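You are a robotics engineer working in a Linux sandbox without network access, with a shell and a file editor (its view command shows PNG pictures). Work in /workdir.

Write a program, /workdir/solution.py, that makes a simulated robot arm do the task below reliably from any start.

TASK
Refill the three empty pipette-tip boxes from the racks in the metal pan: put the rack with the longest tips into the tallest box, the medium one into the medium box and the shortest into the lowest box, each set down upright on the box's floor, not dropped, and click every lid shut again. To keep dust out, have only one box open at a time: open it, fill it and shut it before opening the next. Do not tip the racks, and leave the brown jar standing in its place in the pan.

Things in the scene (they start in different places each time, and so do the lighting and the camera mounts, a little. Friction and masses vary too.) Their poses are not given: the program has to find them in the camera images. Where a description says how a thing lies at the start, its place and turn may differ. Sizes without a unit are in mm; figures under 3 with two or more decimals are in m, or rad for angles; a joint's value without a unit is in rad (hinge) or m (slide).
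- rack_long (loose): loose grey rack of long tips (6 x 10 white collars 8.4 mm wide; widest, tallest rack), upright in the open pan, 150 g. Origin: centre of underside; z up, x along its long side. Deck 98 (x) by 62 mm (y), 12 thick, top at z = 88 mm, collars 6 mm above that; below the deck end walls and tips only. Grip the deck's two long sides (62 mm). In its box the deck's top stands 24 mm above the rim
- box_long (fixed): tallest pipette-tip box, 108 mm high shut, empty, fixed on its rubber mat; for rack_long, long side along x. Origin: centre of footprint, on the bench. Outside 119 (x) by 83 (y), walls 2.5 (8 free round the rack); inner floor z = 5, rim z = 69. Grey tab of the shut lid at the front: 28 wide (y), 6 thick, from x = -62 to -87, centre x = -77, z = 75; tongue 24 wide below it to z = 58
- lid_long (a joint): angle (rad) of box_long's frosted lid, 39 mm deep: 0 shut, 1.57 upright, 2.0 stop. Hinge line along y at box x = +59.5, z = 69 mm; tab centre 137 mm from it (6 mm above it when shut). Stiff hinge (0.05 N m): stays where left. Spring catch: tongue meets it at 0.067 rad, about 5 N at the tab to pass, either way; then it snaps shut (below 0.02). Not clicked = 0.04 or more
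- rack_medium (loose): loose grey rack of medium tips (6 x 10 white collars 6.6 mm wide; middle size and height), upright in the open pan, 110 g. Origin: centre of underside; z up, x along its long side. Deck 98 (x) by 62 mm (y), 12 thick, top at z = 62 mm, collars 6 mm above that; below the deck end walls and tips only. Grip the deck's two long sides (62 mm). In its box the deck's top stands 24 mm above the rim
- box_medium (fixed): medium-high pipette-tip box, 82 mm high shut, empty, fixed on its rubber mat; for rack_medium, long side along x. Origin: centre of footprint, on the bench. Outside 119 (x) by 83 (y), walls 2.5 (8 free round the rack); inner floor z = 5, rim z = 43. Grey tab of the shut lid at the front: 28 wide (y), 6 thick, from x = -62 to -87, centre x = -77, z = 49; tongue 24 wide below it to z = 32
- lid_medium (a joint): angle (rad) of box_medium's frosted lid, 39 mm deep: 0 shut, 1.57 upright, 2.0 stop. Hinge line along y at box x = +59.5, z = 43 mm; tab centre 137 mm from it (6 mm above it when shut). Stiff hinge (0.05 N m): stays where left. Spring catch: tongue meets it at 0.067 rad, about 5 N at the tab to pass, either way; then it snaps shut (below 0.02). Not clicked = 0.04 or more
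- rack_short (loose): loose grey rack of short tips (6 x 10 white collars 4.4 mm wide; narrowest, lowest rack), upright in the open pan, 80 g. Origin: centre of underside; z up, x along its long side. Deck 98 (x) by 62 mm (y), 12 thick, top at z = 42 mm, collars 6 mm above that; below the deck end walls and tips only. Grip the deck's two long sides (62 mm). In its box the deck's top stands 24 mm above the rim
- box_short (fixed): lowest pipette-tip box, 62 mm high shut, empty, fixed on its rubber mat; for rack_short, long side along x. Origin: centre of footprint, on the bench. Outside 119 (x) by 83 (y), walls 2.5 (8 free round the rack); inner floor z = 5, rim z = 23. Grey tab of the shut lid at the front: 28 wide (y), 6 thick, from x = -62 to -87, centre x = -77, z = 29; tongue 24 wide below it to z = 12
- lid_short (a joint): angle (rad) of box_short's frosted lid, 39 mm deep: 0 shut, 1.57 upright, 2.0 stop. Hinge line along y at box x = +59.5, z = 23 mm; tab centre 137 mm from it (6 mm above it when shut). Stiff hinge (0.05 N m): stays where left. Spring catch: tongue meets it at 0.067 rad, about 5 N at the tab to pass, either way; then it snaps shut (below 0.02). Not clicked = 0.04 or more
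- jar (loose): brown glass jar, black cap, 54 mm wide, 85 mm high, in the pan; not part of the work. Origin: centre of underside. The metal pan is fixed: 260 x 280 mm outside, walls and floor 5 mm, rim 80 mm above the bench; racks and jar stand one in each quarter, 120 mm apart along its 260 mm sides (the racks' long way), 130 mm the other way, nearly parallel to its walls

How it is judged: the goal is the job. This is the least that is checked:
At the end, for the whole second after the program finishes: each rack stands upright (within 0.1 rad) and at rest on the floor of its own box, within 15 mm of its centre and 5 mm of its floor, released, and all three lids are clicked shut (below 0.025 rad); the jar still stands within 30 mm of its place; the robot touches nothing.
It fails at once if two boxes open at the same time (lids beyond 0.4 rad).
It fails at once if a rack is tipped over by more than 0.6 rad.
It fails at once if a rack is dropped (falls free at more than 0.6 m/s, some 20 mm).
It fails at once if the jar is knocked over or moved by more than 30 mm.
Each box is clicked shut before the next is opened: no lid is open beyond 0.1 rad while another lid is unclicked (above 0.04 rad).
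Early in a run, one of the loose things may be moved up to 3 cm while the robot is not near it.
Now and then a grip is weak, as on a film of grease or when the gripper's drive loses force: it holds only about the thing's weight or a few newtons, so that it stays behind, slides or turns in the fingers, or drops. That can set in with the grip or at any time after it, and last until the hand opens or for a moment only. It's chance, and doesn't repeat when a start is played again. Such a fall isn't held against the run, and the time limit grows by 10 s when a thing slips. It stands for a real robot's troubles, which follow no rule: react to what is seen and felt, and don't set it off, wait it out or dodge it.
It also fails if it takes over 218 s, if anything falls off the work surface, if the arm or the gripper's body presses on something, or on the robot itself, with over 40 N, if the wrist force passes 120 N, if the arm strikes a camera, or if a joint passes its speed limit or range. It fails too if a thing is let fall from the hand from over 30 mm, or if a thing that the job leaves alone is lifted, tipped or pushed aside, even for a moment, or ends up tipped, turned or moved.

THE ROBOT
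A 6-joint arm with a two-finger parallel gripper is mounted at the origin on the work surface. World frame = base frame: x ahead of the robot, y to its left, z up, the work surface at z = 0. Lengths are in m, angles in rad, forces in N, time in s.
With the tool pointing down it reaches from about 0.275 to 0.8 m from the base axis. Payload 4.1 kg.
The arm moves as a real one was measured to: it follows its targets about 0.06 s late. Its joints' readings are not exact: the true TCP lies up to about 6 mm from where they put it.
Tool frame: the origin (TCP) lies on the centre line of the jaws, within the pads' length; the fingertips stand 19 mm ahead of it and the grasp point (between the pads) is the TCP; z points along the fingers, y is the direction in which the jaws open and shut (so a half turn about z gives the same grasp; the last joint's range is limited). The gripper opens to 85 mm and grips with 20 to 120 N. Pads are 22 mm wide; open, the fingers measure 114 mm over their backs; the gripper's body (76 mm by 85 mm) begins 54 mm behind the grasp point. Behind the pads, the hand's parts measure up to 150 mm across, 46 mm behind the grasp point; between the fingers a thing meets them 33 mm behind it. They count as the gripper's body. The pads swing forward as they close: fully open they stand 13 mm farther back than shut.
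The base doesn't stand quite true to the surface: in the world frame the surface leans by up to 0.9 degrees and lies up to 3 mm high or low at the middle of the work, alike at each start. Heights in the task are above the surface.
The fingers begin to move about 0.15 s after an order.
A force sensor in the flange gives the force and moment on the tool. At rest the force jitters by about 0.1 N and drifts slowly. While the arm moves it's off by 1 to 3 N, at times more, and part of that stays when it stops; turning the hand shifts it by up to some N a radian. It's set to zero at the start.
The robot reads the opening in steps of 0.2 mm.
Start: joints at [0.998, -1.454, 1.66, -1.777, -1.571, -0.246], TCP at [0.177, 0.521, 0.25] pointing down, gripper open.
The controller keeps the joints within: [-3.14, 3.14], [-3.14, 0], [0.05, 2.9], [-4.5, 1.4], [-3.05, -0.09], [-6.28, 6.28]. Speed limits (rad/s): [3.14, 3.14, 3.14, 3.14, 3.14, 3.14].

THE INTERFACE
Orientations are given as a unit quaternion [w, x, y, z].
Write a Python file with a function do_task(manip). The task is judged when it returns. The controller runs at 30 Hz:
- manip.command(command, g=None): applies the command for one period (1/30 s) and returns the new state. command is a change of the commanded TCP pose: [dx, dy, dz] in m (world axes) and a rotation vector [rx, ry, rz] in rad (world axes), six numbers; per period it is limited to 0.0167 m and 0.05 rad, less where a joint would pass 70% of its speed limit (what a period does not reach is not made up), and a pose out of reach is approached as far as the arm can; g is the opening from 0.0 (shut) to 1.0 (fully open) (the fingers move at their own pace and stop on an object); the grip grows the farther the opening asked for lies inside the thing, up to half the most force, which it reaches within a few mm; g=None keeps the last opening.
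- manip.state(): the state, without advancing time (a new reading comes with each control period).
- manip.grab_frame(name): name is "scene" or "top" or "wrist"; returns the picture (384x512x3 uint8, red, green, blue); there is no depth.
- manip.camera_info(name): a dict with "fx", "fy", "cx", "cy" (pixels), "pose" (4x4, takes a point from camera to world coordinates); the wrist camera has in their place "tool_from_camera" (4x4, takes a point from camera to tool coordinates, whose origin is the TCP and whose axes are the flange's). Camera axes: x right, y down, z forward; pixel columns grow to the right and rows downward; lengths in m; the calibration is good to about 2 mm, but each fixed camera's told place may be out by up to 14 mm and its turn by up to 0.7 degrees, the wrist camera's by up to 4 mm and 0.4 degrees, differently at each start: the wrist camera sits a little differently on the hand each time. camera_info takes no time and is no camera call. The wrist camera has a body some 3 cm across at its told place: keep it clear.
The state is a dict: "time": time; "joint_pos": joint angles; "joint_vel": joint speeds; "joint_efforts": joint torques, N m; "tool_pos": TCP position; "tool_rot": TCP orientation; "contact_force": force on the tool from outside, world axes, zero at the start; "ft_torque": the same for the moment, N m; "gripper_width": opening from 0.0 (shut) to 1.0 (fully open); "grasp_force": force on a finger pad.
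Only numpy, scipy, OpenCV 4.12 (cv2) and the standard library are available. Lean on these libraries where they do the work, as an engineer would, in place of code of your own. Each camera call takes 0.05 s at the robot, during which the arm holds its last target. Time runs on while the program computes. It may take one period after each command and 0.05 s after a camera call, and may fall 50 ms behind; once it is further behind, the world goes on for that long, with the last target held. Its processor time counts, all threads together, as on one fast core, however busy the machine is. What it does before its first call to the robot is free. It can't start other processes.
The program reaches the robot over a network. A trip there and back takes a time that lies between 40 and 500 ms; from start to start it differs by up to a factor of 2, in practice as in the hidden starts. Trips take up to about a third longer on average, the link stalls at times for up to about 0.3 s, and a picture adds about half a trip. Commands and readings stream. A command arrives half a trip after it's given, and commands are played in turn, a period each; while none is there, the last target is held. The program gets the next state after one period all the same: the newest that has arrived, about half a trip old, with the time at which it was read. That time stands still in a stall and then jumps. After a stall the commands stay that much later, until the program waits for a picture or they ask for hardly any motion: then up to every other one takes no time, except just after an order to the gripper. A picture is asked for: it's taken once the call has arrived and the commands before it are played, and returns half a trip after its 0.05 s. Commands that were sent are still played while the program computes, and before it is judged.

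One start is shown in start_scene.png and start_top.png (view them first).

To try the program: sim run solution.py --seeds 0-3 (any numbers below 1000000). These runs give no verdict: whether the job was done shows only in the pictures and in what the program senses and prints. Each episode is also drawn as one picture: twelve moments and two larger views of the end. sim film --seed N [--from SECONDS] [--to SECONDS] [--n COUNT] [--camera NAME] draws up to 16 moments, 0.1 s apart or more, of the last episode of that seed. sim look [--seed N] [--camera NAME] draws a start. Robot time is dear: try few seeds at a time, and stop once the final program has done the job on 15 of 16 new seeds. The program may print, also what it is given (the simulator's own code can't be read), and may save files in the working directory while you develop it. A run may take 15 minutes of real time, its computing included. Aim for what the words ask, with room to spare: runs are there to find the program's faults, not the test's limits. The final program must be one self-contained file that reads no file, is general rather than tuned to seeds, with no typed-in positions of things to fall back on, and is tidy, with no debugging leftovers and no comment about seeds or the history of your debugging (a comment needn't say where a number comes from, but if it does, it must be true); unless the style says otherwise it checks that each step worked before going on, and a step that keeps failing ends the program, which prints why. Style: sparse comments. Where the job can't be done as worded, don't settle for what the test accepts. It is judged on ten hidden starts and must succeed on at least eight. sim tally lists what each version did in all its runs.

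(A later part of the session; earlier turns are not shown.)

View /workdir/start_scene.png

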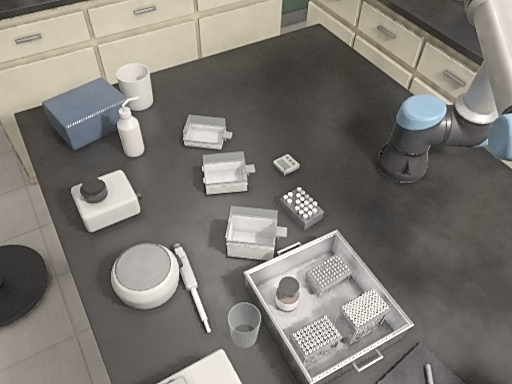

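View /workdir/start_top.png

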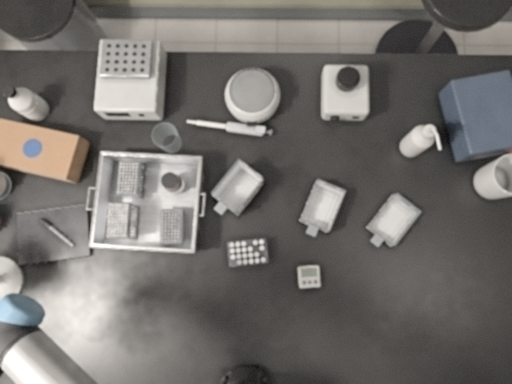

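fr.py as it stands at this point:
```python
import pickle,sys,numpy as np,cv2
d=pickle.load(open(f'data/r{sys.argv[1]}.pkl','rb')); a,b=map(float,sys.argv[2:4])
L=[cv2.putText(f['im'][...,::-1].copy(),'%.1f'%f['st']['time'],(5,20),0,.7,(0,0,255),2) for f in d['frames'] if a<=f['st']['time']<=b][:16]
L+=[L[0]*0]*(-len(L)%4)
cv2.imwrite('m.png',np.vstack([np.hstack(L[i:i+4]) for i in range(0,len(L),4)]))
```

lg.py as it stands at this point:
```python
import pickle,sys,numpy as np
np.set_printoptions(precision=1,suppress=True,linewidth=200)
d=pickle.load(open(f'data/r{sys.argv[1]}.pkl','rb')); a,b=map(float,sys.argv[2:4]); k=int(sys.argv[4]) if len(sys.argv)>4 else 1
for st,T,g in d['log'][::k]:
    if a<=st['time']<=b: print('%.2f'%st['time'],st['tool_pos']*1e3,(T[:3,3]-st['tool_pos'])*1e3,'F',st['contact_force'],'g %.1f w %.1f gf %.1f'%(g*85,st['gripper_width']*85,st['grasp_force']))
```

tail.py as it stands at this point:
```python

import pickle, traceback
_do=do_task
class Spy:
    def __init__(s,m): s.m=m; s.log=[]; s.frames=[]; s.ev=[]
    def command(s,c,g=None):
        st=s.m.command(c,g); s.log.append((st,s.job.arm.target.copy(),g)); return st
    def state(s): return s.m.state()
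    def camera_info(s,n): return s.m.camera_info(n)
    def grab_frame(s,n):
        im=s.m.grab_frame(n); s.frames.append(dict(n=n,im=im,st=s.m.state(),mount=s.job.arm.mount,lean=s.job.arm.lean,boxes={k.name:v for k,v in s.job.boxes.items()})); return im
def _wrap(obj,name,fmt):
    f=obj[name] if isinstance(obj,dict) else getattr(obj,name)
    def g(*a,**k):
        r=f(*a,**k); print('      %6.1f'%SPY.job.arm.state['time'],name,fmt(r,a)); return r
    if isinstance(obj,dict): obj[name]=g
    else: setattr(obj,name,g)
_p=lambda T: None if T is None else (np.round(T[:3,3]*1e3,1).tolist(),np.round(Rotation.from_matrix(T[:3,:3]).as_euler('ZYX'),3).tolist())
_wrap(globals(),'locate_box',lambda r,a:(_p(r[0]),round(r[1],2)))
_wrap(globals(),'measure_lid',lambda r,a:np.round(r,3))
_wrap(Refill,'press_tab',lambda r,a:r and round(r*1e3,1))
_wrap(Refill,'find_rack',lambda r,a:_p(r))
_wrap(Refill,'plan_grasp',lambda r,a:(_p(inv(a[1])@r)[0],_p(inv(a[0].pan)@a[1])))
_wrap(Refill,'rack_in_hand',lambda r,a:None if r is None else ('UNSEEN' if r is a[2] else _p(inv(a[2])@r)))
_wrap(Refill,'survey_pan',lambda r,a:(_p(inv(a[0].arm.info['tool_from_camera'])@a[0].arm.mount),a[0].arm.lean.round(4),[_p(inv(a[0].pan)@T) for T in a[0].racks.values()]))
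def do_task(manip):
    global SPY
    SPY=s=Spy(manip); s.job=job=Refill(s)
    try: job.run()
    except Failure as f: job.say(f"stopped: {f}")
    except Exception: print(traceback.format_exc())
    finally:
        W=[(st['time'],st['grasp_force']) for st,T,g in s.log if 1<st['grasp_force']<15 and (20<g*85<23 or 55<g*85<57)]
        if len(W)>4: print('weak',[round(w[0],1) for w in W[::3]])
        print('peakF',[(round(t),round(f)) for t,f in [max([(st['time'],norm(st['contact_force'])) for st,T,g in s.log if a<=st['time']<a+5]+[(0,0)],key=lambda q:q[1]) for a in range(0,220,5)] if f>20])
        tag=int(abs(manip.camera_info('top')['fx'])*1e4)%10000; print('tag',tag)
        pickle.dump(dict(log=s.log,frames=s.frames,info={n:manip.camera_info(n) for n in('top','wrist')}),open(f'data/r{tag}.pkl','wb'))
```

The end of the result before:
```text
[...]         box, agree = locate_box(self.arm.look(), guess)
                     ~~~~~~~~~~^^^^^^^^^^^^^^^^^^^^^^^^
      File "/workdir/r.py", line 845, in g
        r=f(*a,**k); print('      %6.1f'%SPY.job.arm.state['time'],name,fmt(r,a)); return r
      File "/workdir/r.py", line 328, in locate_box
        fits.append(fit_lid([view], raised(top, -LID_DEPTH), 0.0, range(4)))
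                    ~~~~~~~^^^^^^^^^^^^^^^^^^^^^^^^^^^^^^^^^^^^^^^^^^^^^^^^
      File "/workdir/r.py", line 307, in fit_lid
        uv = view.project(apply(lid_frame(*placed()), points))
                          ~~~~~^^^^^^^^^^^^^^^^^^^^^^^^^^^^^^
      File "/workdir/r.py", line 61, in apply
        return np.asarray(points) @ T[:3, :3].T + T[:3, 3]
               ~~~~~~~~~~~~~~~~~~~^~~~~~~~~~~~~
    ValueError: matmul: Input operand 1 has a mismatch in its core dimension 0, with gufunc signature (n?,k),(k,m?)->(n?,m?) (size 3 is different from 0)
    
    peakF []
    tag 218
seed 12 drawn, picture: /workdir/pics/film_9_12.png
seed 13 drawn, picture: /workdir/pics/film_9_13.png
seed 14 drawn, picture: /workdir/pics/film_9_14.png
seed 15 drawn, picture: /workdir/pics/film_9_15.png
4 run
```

```bash
cd /workdir; sed -i "s/abs(manip.camera_info('top')\['fx'\])\*1e4/abs(manip.camera_info('top')['pose'][0,3])*1e6/" tail.py; cp data/r218.pkl data/r15.pkl; python3 fr.py 15 0 20
```

View /workdir/m.png

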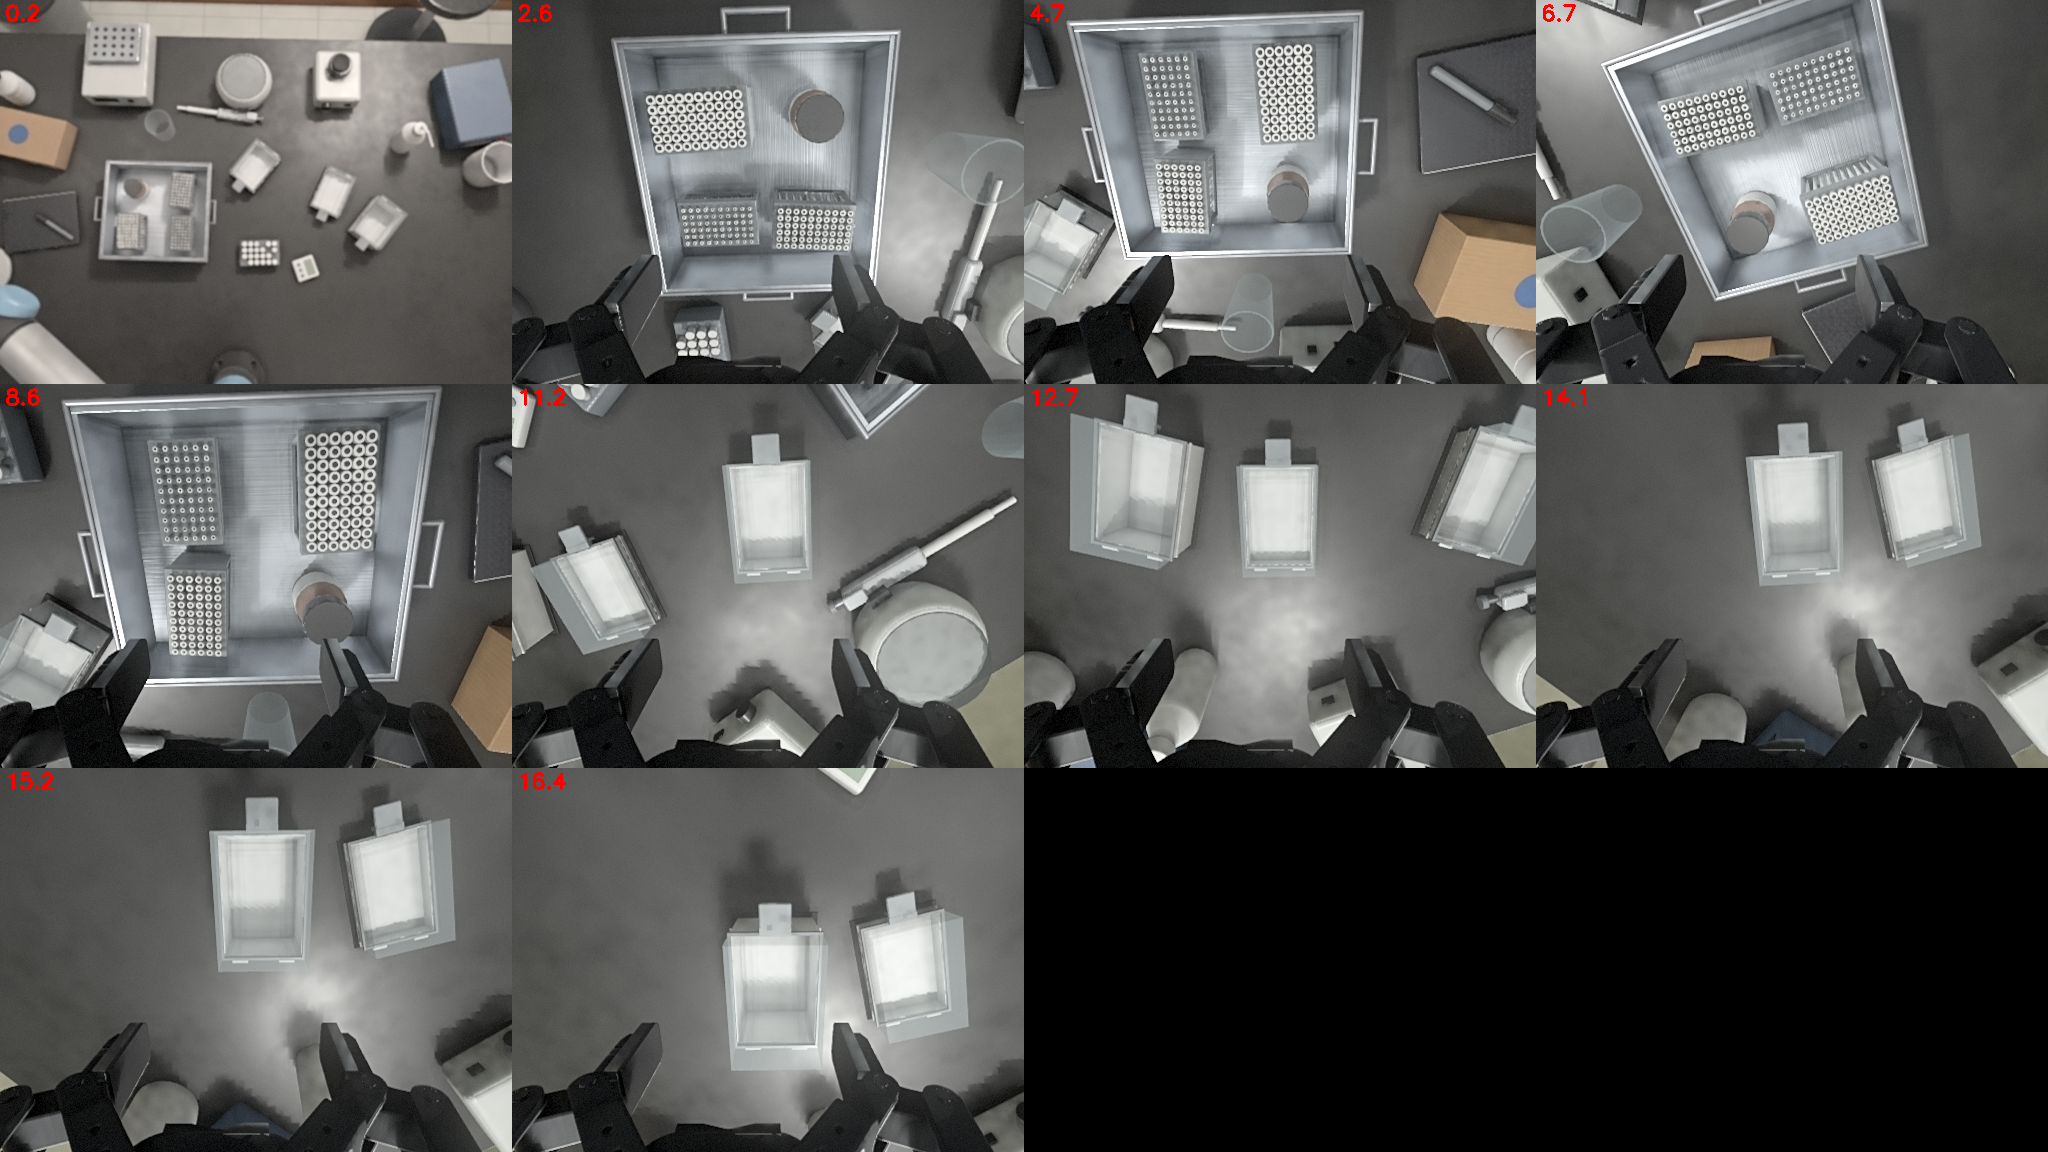

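```bash
cd /workdir; mv data/r15.pkl data/r14.pkl; sim film --seed 15 --from 10.5 --to 15.8 --n 6 --camera wrist; python3 lg.py 14 20.3 21.4; echo; python3 lg.py 14 69.6 74 3; echo;  python3 lg.py 14 86 87.3 1; echo;  python3 lg.py 14 92 97.8 3
```

```text
picture: /workdir/pics/part_0_15.png
20.31 [ 374.9 -327.8   96.7] [ 0.   0.  -0.9] F [ 0.4  0.1 -0. ] g 0.0 w 0.0 gf 0.0
20.31 [ 374.9 -327.8   96.7] [ 0.   0.  -1.1] F [ 0.4  0.1 -0. ] g 0.0 w 0.0 gf 0.0
20.31 [ 374.9 -327.8   96.7] [ 0.   0.  -1.3] F [ 0.4  0.1 -0. ] g 0.0 w 0.0 gf 0.0
20.31 [ 374.9 -327.8   96.7] [ 0.   0.  -1.4] F [ 0.4  0.1 -0. ] g 0.0 w 0.0 gf 0.0
20.31 [ 374.9 -327.8   96.7] [ 0.   0.  -1.6] F [ 0.4  0.1 -0. ] g 0.0 w 0.0 gf 0.0
20.31 [ 374.9 -327.8   96.7] [ 0.   0.  -1.8] F [ 0.4  0.1 -0. ] g 0.0 w 0.0 gf 0.0
20.31 [ 374.9 -327.8   96.7] [ 0.   0.  -1.9] F [ 0.4  0.1 -0. ] g 0.0 w 0.0 gf 0.0
20.54 [ 374.9 -327.8   95.9] [ 0.   0.  -1.3] F [0.3 0.  0.2] g 0.0 w 0.0 gf 0.0
20.57 [ 374.9 -327.8   95.9] [ 0.   0.  -1.5] F [0.3 0.  0.3] g 0.0 w 0.0 gf 0.0
20.62 [ 374.9 -327.8   95.9] [ 0.   0.  -1.6] F [0.5 0.1 0.2] g 0.0 w 0.0 gf 0.0
20.65 [ 374.9 -327.8   95.8] [ 0.   0.  -1.7] F [0.5 0.1 0.2] g 0.0 w 0.0 gf 0.0
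20.68 [ 374.9 -327.8   95.7] [ 0.   0.  -1.8] F [0.7 0.2 0.2] g 0.0 w 0.0 gf 0.0
20.73 [ 374.9 -327.8   95.5] [ 0.   0.  -1.7] F [0.4 0.8 1.2] g 0.0 w 0.0 gf 0.6
20.74 [ 374.9 -327.8   95.4] [-0.   0.  -1.8] F [-0.2  1.   2.3] g 0.0 w 0.0 gf 1.3
20.76 [ 374.9 -327.8   95.4] [-0.   0.  -1.9] F [-0.7  1.4  3.8] g 0.0 w 0.0 gf 1.9
20.79 [ 374.9 -327.9   95.3] [-0.   0.1 -2. ] F [-1.8  2.3  5.9] g 0.0 w 0.0 gf 3.0
20.85 [ 374.9 -327.9   95.1] [ 0.   0.1 -1.5] F [-2.8  3.9  9.8] g 0.0 w 0.0 gf 4.8
20.88 [ 374.9 -327.9   95. ] [ 0.   0.1 -0. ] F [-3.6  4.7 11.8] g 0.0 w 0.0 gf 5.8
20.91 [ 374.9 -327.9   95. ] [0.  0.1 0.4] F [-4.2  5.2 13.2] g 0.0 w 0.0 gf 6.6
20.93 [ 374.9 -327.9   94.9] [0.  0.1 0.6] F [-4.7  5.6 14.4] g 0.0 w 0.0 gf 7.2
20.96 [ 374.9 -327.9   94.9] [0.  0.1 2.3] F [-5.5  6.5 16.4] g 0.0 w 0.0 gf 8.2
21.01 [ 374.9 -327.9   94.7] [0.  0.1 6.1] F [-6.8  7.8 19.7] g 0.0 w 0.0 gf 9.8
21.05 [ 374.9 -328.    94.6] [ 0.   0.2 11.2] F [-7.6  8.7 22.6] g 0.0 w 0.0 gf 11.1
21.07 [ 374.9 -328.    94.6] [ 0.   0.2 16.4] F [-8.2  9.4 24. ] g 0.0 w 0.0 gf 11.9
21.11 [ 374.9 -328.    94.5] [ 0.   0.2 20.1] F [-9.  10.4 26.2] g 0.0 w 0.0 gf 12.9
21.15 [ 374.9 -328.    94.4] [ 0.   0.2 21.8] F [-10.1  11.3  28.6] g 0.0 w 0.0 gf 14.2
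21.18 [ 374.9 -328.    94.4] [ 0.   0.2 22. ] F [-9.4 10.5 26.5] g 44.0 w 0.0 gf 13.4
21.22 [ 374.9 -327.9   94.9] [ 0.   0.2 21.5] F [-5.6  7.  15.1] g 44.0 w 0.0 gf 7.6
21.25 [ 374.9 -327.9   95.4] [ 0.   0.1 21. ] F [-1.4  2.4  3. ] g 44.0 w 0.0 gf 1.3
21.28 [ 374.9 -327.9   95.7] [-0.   0.1 20.4] F [ 0.4  0.2 -0.1] g 44.0 w 0.0 gf 0.0
21.29 [ 374.9 -327.9   95.7] [-0.   0.1 18.3] F [ 0.4  0.3 -0.4] g 44.0 w 0.0 gf 0.0
21.32 [ 374.8 -327.8   96.5] [ 0.1 -0.  13.7] F [ 0.9 -0.1 -1.9] g 44.0 w 0.0 gf 0.0
21.38 [ 374.7 -327.5  100.2] [ 0.2 -0.3  6.1] F [-0.1  0.3 -2.1] g 44.0 w 0.0 gf 0.0

69.62 [395.4 167.5  44.4] [0.  0.  0.1] F [0.9 0.3 0.4] g 68.0 w 72.0 gf 0.0
69.69 [395.4 167.5  44.4] [0. 0. 0.] F [0.7 0.4 0.4] g 62.0 w 72.0 gf 0.0
69.81 [395.4 167.5  44.5] [0. 0. 0.] F [0.5 0.2 0.3] g 56.0 w 72.0 gf 0.0
69.91 [395.4 167.5  44.5] [0. 0. 0.] F [0.9 0.3 0.4] g 56.0 w 69.0 gf 0.0
70.02 [395.5 167.5  44.5] [-0.  0.  0.] F [0.5 0.4 0. ] g 56.0 w 62.5 gf 0.0
70.10 [395.9 167.5  44.9] [-0.4 -0.  -0.4] F [-0.9 -0.   8.6] g 56.0 w 60.4 gf 63.7
70.22 [395.8 167.5  44.9] [-0.4 -0.   2.4] F [-0.7  0.1  9. ] g 56.0 w 60.4 gf 63.7
70.32 [395.6 167.5  45. ] [-0.1  0.  11.9] F [ 0.3  0.5 -1.3] g 56.0 w 61.2 gf 25.4
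70.41 [395.2 167.4  48.6] [ 0.3  0.  17.5] F [ 0.5  0.8 -2.7] g 56.0 w 61.5 gf 10.5
70.51 [395.3 167.5  59.1] [0.2 0.  5.4] F [ 1.1  1.  -0.7] g 56.0 w 61.5 gf 10.0
70.62 [395.9 167.6  65.7] [-0.5 -0.1 -1.2] F [ 1.2  0.1 -0.4] g 56.0 w 61.5 gf 10.0
70.72 [395.4 167.5  64.5] [0.1 0.  0. ] F [ 0.7  0.  -1.4] g 56.0 w 61.5 gf 10.0
70.82 [395.4 167.5  64.4] [0.1 0.  0.1] F [ 0.7  0.3 -1. ] g 56.0 w 61.5 gf 10.0
70.92 [395.4 167.5  64.4] [ 0.1  0.  -0.8] F [ 0.6  0.2 -1.1] g 56.0 w 61.5 gf 10.0
71.02 [395.4 167.5  64.4] [ 0.   0.  -2.6] F [ 0.7  0.4 -1. ] g 56.0 w 61.5 gf 10.0
71.12 [395.4 167.5  63.1] [ 0.   0.  -3.1] F [ 0.6  0.4 -0.5] g 56.0 w 61.5 gf 10.0
71.21 [395.4 167.5  61.4] [ 0.1  0.  -3.2] F [ 0.6 -0.1 -0.9] g 56.0 w 61.5 gf 10.0
71.32 [395.4 167.5  59.4] [ 0.1  0.  -3. ] F [ 0.7  0.2 -0.8] g 56.0 w 61.5 gf 10.0
71.41 [395.4 167.5  57.9] [ 0.1  0.  -3.3] F [ 0.5  0.8 -0.5] g 56.0 w 61.5 gf 10.0
71.50 [395.4 167.5  56.3] [ 0.1  0.  -3.5] F [ 1.2  0.6 -0.7] g 56.0 w 61.5 gf 10.0
71.62 [395.4 167.5  54.2] [ 0.   0.  -3.2] F [ 0.8 -0.  -0.3] g 56.0 w 61.5 gf 10.0
71.68 [395.4 167.5  53. ] [ 0.   0.  -3.8] F [ 1.   0.5 -0.3] g 56.0 w 61.5 gf 10.0
71.80 [395.4 167.5  51. ] [ 0.   0.  -3.6] F [ 0.8  0.7 -0.7] g 56.0 w 61.5 gf 10.0
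71.90 [395.4 167.5  49.2] [ 0.   0.  -2.7] F [ 0.5  0.4 -0.7] g 56.0 w 61.5 gf 10.0
72.01 [395.4 167.5  47.3] [ 0.1  0.  -0.8] F [ 0.5  0.  -1. ] g 56.0 w 61.5 gf 10.0
72.11 [395.4 167.5  46.4] [0.1 0.  0.1] F [ 1.   0.1 -0.7] g 56.0 w 61.5 gf 10.0
72.22 [395.4 167.5  46.4] [ 0.1  0.  -0.1] F [ 0.9  0.2 -0.7] g 56.0 w 61.5 gf 10.0
72.32 [395.4 167.5  46.4] [ 0.1  0.  -0.7] F [ 0.6  0.2 -0.7] g 56.0 w 61.5 gf 10.0
72.40 [395.4 167.5  46.2] [ 0.1  0.  -0.9] F [ 0.4  0.3 -0.7] g 56.0 w 61.5 gf 10.0
72.52 [395.4 167.5  45.6] [ 0.   0.  -0.9] F [ 0.8  0.  -0.9] g 56.0 w 61.5 gf 10.0
72.58 [395.4 167.5  45.3] [ 0.   0.  -1.1] F [ 1.1 -0.2 -0.6] g 56.0 w 61.5 gf 10.0
72.72 [395.5 167.5  44.7] [-0.   0.  -0.9] F [ 0.8 -0.3  1.1] g 56.0 w 61.5 gf 10.1
72.78 [395.5 167.5  44.4] [-0.   0.  -1.1] F [ 0.9 -0.   1. ] g 56.0 w 61.5 gf 10.2
72.92 [395.5 167.5  43.7] [-0.1  0.  -1. ] F [ 0.9 -0.3  0.7] g 56.0 w 61.5 gf 10.4
72.99 [395.5 167.5  43.3] [-0.1  0.  -1.1] F [0.9 0.1 1.3] g 56.0 w 61.5 gf 10.5
73.12 [395.5 167.5  42.7] [-0.1  0.  -1. ] F [ 0.6 -0.1  1.2] g 56.0 w 61.5 gf 10.1
73.22 [395.5 167.5  42.2] [-0.1  0.  -1. ] F [0.7 0.  1.2] g 56.0 w 61.5 gf 10.0
73.32 [395.5 167.5  41.7] [-0.  0. -1.] F [ 0.8 -0.3  1.3] g 56.0 w 61.5 gf 10.0
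73.39 [395.5 167.5  41.3] [-0.1  0.  -0.9] F [ 0.8 -0.1  1.2] g 56.0 w 61.5 gf 10.0
73.47 [395.5 167.5  40.9] [-0.1  0.  -0.4] F [0.6 0.  1.1] g 56.0 w 61.5 gf 10.0
73.61 [395.5 167.5  40.5] [-0.  0. -0.] F [1.  0.1 1. ] g 72.0 w 61.5 gf 10.0
73.72 [395.5 167.5  40.5] [-0.  0. -0.] F [ 0.8 -0.1  0.9] g 72.0 w 61.5 gf 10.0
73.82 [395.5 167.5  40.5] [-0.  0.  0.] F [0.8 0.1 1. ] g 72.0 w 61.5 gf 10.0
73.92 [395.5 167.5  40.5] [-0.  0. -0.] F [0.7 0.2 0. ] g 72.0 w 67.3 gf 0.0
74.00 [395.5 167.5  40.5] [-0.   0.   0.1] F [0.9 0.2 0.2] g 72.0 w 72.0 gf 0.0

86.00 [ 523.4 -257.6   43.9] [ 0.1 -0.  -0.3] F [ 0.6  0.2 -0.7] g 56.0 w 60.4 gf 64.8
86.03 [ 523.4 -257.6   43.9] [ 0.  -0.  -0.5] F [ 0.6  0.4 -0.8] g 56.0 w 60.4 gf 64.8
86.06 [ 523.4 -257.6   43.9] [ 0.  -0.  -0.7] F [ 0.5  0.2 -0.8] g 56.0 w 60.4 gf 64.8
86.11 [ 523.4 -257.6   43.9] [ 0.1 -0.  -0.8] F [ 0.5  0.2 -0.7] g 56.0 w 60.4 gf 64.8
86.14 [ 523.4 -257.6   43.8] [ 0.  -0.  -0.8] F [ 0.6  0.1 -0.7] g 56.0 w 60.4 gf 64.8
86.17 [ 523.4 -257.6   43.6] [ 0.1 -0.  -0.8] F [ 0.7  0.1 -0.7] g 56.0 w 60.4 gf 64.8
86.21 [ 523.4 -257.6   43.5] [ 0.1 -0.  -0.9] F [ 0.7 -0.1 -1. ] g 56.0 w 60.4 gf 64.8
86.23 [ 523.4 -257.6   43.3] [ 0.1 -0.  -0.9] F [ 0.6  0.  -1. ] g 56.0 w 60.4 gf 64.8
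86.23 [ 523.4 -257.6   43.3] [ 0.1 -0.  -1.1] F [ 0.6  0.  -1. ] g 56.0 w 60.4 gf 64.8
86.23 [ 523.4 -257.6   43.3] [ 0.1 -0.  -1.2] F [ 0.6  0.  -1. ] g 56.0 w 60.4 gf 64.8
86.35 [ 523.4 -257.6   42.8] [ 0.  -0.  -0.8] F [ 0.2 -0.3 -0.9] g 56.0 w 60.4 gf 64.8
86.38 [ 523.4 -257.6   42.6] [ 0.1 -0.  -0.9] F [ 0.4 -0.2 -1. ] g 56.0 w 60.4 gf 64.8
86.41 [ 523.3 -257.6   42.5] [ 0.1 -0.  -0.9] F [ 0.6 -0.1 -1.1] g 56.0 w 60.4 gf 64.8
86.44 [ 523.3 -257.6   42.4] [ 0.1 -0.  -1. ] F [ 0.6 -0.3 -0.6] g 56.0 w 60.4 gf 64.8
86.47 [ 523.4 -257.6   42.4] [ 0.  -0.  -1.1] F [ 0.6 -0.1  0.1] g 56.0 w 60.4 gf 64.9
86.51 [ 523.4 -257.6   42.2] [-0.  -0.  -1.1] F [ 0.8 -0.   0.7] g 56.0 w 60.4 gf 65.0
86.54 [ 523.5 -257.6   42.1] [-0.   0.  -1.2] F [ 1.  -0.   1.9] g 56.0 w 60.4 gf 65.1
86.58 [ 523.5 -257.7   42. ] [-0.1  0.1 -1.3] F [1.3 0.1 2.5] g 56.0 w 60.4 gf 65.2
86.61 [ 523.6 -257.7   41.9] [-0.1  0.1 -1.3] F [1.  0.2 4.3] g 56.0 w 60.4 gf 65.4
86.63 [ 523.6 -257.7   41.9] [-0.1  0.1 -0.5] F [-0.3  1.   6.9] g 56.0 w 60.4 gf 65.7
86.65 [ 523.6 -257.7   41.8] [-0.1  0.   0.2] F [-0.8  1.3  8.1] g 72.0 w 60.4 gf 65.8
86.70 [ 523.6 -257.7   41.8] [-0.1  0.   0.3] F [-2.8  2.8 12.4] g 72.0 w 60.4 gf 66.3
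86.73 [ 523.6 -257.7   41.8] [-0.1  0.1  0.3] F [-4.3  3.6 15.3] g 72.0 w 60.4 gf 66.6
86.78 [ 523.7 -257.7   41.7] [-0.2  0.1  0.4] F [-6.   4.3 18.4] g 72.0 w 60.4 gf 67.0
86.81 [ 523.7 -257.7   41.6] [-0.2  0.1  0.4] F [-7.2  5.2 21. ] g 72.0 w 60.4 gf 67.3
86.84 [ 523.6 -257.7   41.8] [-0.1  0.   0.2] F [-4.1  3.1 12.1] g 72.0 w 60.4 gf 66.2
86.88 [ 523.6 -257.7   42. ] [-0.1  0.   0. ] F [-0.1  1.   2.1] g 72.0 w 60.4 gf 65.1
86.91 [ 523.5 -257.7   42.2] [-0.   0.  -0.1] F [-0.1  0.7  1. ] g 72.0 w 60.4 gf 65.0
86.91 [ 523.5 -257.7   42.2] [-0.   0.  -0.1] F [-0.1  0.7  1. ] g 72.0 w 60.4 gf 65.0
86.93 [ 523.5 -257.6   42.2] [-0.  -0.  -0.1] F [0.  0.4 0.8] g 72.0 w 60.4 gf 65.0
87.00 [ 523.6 -257.7   42.2] [-0.1  0.  -0.1] F [0.6 0.1 1.3] g 72.0 w 60.4 gf 65.0
87.04 [ 523.5 -257.7   42.1] [-0.   0.  -0.1] F [ 0.6  0.  -0.3] g 72.0 w 63.9 gf 0.0
87.08 [ 523.5 -257.7   42.1] [ 0.  0. -0.] F [ 0.8 -0.1 -0.2] g 72.0 w 68.5 gf 0.0
87.11 [ 523.5 -257.7   42.1] [-0.  0. -0.] F [ 0.8  0.2 -0.1] g 72.0 w 71.5 gf 0.0
87.12 [ 523.5 -257.7   42. ] [ 0.  0. -0.] F [ 0.8  0.3 -0.1] g 72.0 w 71.9 gf 0.0
87.16 [ 523.5 -257.6   42. ] [ 0.  -0.   0.1] F [ 0.7  0.2 -0.1] g 72.0 w 72.0 gf 0.0
87.21 [ 523.5 -257.7   42. ] [0. 0. 1.] F [0.8 0.3 0. ] g 72.0 w 72.0 gf 0.0
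87.23 [ 523.5 -257.7   42. ] [0.  0.  3.4] F [ 0.9  0.1 -0.1] g 72.0 w 72.0 gf 0.0
87.27 [ 523.5 -257.7   42. ] [ 0.  -0.   7.8] F [0.8 0.1 0. ] g 72.0 w 72.0 gf 0.0
87.29 [ 523.5 -257.7   42. ] [ 0.   0.  14.4] F [0.8 0.1 0. ] g 72.0 w 72.0 gf 0.0

92.08 [ 598.1 -290.   169.2] [-28.2  12.3   1.1] F [ 4.4 -2.4  0.6] g 22.0 w 26.0 gf 60.1
92.18 [ 582.4 -283.3  170.9] [-27.4  12.   -2.5] F [ 4.6 -2.5 -0.6] g 22.0 w 26.0 gf 60.0
92.27 [ 570.  -278.   170.8] [-29.5  12.8  -6.2] F [ 3.8 -3.4  1.7] g 22.0 w 26.0 gf 60.1
92.38 [ 552.8 -270.6  168.4] [-26.3  11.5  -9.4] F [ 4.5 -2.6  2.9] g 22.0 w 26.0 gf 60.4
92.47 [ 539.6 -265.   164.8] [-26.5  11.5 -13.1] F [ 3.9 -1.4  5.4] g 22.0 w 26.0 gf 60.9
92.58 [ 524.5 -258.5  158.7] [-23.9  10.4 -15.9] F [ 2.1 -1.   8.6] g 22.0 w 26.0 gf 61.6
92.68 [ 511.3 -252.8  151.2] [-22.2   9.7 -18.8] F [ 0.1  0.5 10.7] g 22.0 w 26.0 gf 62.4
92.78 [ 499.9 -248.   142.9] [-21.1   9.2 -22.2] F [-3.   1.2 12.3] g 22.0 w 26.0 gf 63.0
92.86 [ 490.3 -243.8  134.2] [-20.5   8.9 -26.5] F [-3.9  3.2 14.2] g 22.0 w 26.0 gf 63.4
92.97 [ 478.1 -238.6  120.2] [-16.    6.9 -26.5] F [-4.8  3.8 12.6] g 22.0 w 26.0 gf 63.6
93.08 [ 468.5 -234.4  105.8] [-12.4   5.4 -26.9] F [-4.5  3.7 10.6] g 22.0 w 26.0 gf 63.3
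93.18 [ 461.6 -231.5   92.6] [ -9.7   4.2 -27.8] F [-3.8  3.2  8.6] g 22.0 w 26.0 gf 63.0
93.28 [ 455.8 -228.9   77.7] [ -5.5   2.4 -20.6] F [-1.8  2.8  6.4] g 22.0 w 26.0 gf 62.5
93.36 [ 452.6 -227.5   67.1] [ -2.6   1.  -11.3] F [0.3 1.6 4.3] g 22.0 w 26.0 gf 62.1
93.47 [ 450.5 -226.6   57.7] [-0.5  0.1 -2. ] F [1.2 1.1 4. ] g 22.0 w 26.0 gf 61.8
93.57 [ 450.3 -226.5   55.9] [-0.2  0.  -0.2] F [0.1 1.8 5. ] g 44.0 w 26.0 gf 61.7
93.68 [ 450.3 -226.5   56. ] [-0.3  0.1 -0.3] F [-0.   1.9  4.6] g 44.0 w 26.0 gf 61.7
93.78 [ 450.3 -226.5   56. ] [-0.3  0.  -0.3] F [-0.1  1.8  4.8] g 44.0 w 26.0 gf 61.7
93.88 [ 450.  -226.5   55.8] [ 0.  0. -0.] F [0.6 0.  0.7] g 44.0 w 36.7 gf 0.0
93.97 [ 450.  -226.5   55.7] [0. 0. 0.] F [ 0.5 -0.   0.4] g 44.0 w 44.0 gf 0.0
94.08 [ 450.  -226.5   55.7] [0.  0.  5.7] F [0.8 0.  0.7] g 44.0 w 44.0 gf 0.0
94.18 [ 449.9 -226.4   55.9] [ 0.1 -0.1 19.9] F [ 0.9  0.  -0.7] g 44.0 w 44.0 gf 0.0
94.26 [ 449.7 -226.2   60.7] [ 0.5 -0.3 17.4] F [ 0.9 -0.3 -2.2] g 0.0 w 44.0 gf 0.0
94.38 [ 450.3 -226.7   76.6] [ 1.1 -0.4  6.3] F [ 0.9 -0.4  2.4] g 0.0 w 44.0 gf 0.0
94.48 [ 450.4 -226.6   79.6] [ 0.9 -0.4  3.2] F [-0.2  0.3 -1.2] g 0.0 w 44.0 gf 0.0
94.58 [ 451.5 -227.1   83. ] [-0.1  0.1 -0.1] F [ 1.2  0.2 -0.1] g 0.0 w 38.1 gf 0.0
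94.67 [ 451.3 -227.    82.9] [-0.  0. -0.] F [ 0.9  0.2 -0.4] g 0.0 w 24.5 gf 0.0
94.76 [ 451.3 -227.    82.9] [0. 0. 0.] F [ 1.   0.1 -0.5] g 0.0 w 12.2 gf 0.0
94.88 [ 451.3 -227.    82.8] [0. 0. 0.] F [ 0.7  0.3 -0.3] g 0.0 w 0.0 gf 0.0
94.97 [ 451.3 -227.    82.8] [0. 0. 0.] F [ 0.9 -0.  -0.3] g 0.0 w 0.0 gf 0.0
95.08 [ 451.3 -227.    82.8] [ 0.   0.  -0.2] F [ 0.7  0.3 -0.2] g 0.0 w 0.0 gf 0.0
95.17 [ 451.3 -227.    82.8] [ 0.   0.  -3.7] F [ 1.   0.1 -0.3] g 0.0 w 0.0 gf 0.0
95.28 [ 451.4 -227.1   81.6] [-0.1  0.1 -9.5] F [0.7 0.5 0.7] g 0.0 w 0.0 gf 0.0
95.38 [ 451.3 -227.    76.6] [ -0.    0.  -10.7] F [ 0.8 -0.   0.5] g 0.0 w 0.0 gf 0.0
95.48 [ 451.3 -227.    69.6] [-0.   0.  -5.8] F [ 0.9 -0.  -0. ] g 0.0 w 0.0 gf 0.0
95.58 [ 451.2 -227.    64.8] [ 0.1 -0.  -1.2] F [ 0.4  0.4 -0. ] g 0.0 w 0.0 gf 0.1
95.68 [ 451.2 -227.    63.7] [ 0.1 -0.  -1.6] F [0.6 0.3 0.3] g 0.0 w 0.0 gf 0.1
95.78 [ 451.3 -227.    63.2] [-0.   0.  -2.6] F [0.7 0.3 0.4] g 0.0 w 0.0 gf 0.1
95.89 [ 451.3 -227.    61.6] [ 0.  -0.  -2.5] F [0.4 0.5 0.7] g 0.0 w 0.0 gf 0.1
95.94 [ 451.3 -227.    60.9] [ 0.   0.  -3.3] F [0.4 0.3 0.5] g 0.0 w 0.0 gf 0.1
96.08 [ 451.3 -227.    58.8] [ 0.   0.  -2.7] F [-1.3  1.6  5.2] g 0.0 w 0.0 gf 2.4
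96.18 [ 451.2 -227.    57.5] [ 0.1  0.  -2.9] F [-5.4  3.5 11. ] g 0.0 w 0.0 gf 5.1
96.28 [ 451.4 -227.1   56. ] [-0.   0.1 -2.9] F [ 0.3 -0.2  1.6] g 0.0 w 0.0 gf 0.5
96.38 [ 451.3 -227.1   54.4] [ 0.   0.  -2.5] F [ 0.7 -0.4 -0.1] g 0.0 w 0.0 gf 0.0
96.42 [ 451.3 -227.    53.7] [ 0.   0.  -1.8] F [ 0.8 -0.1  0.1] g 0.0 w 0.0 gf 0.0
96.58 [ 451.3 -227.    51.8] [ 0.1 -0.   0. ] F [ 0.9  0.4 -0.3] g 0.0 w 0.0 gf 0.0
96.67 [ 451.3 -227.    51.8] [ 0.  -0.  -0.2] F [0.7 0.1 0. ] g 0.0 w 0.0 gf 0.0
96.78 [ 451.3 -227.    51.8] [ 0.   0.  -0.7] F [0.7 0.3 0.2] g 0.0 w 0.0 gf 0.0
96.89 [ 451.3 -227.    51.3] [ 0.   0.  -0.7] F [0.7 0.1 0.3] g 0.0 w 0.0 gf 0.0
96.95 [ 451.3 -227.    51. ] [ 0.   0.  -0.9] F [0.7 0.4 0.3] g 0.0 w 0.0 gf 0.1
97.08 [ 451.3 -227.    50.4] [ 0.   0.  -0.7] F [0.7 0.2 0.2] g 0.0 w 0.0 gf 0.1
97.17 [ 451.3 -227.    50.1] [ 0.   0.  -0.9] F [ 0.7 -0.2  0.1] g 0.0 w 0.0 gf 0.1
97.28 [ 451.3 -227.    49.7] [ 0.  0. -1.] F [-1.1  1.1  4.3] g 0.0 w 0.0 gf 2.1
97.38 [ 451.3 -227.1   49.4] [-0.   0.  -0.4] F [-4.   3.2 10.9] g 0.0 w 0.0 gf 5.5
97.48 [ 451.3 -227.1   49.1] [-0.   0.1  3. ] F [-7.4  5.2 17.8] g 0.0 w 0.0 gf 8.8
97.58 [ 451.3 -227.1   49.6] [ 0.1  0.1 17.7] F [-2.7  2.3  5.7] g 0.0 w 0.0 gf 2.9
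97.67 [ 451.  -226.8   52.9] [ 0.3 -0.2 17.1] F [ 0.5  0.6 -2.4] g 0.0 w 0.0 gf 0.0
97.78 [ 451.4 -227.1   66.7] [-0.1  0.1 10.8] F [1.  1.2 2. ] g 0.0 w 0.0 gf 0.0
```

View /workdir/pics/part_0_15.png

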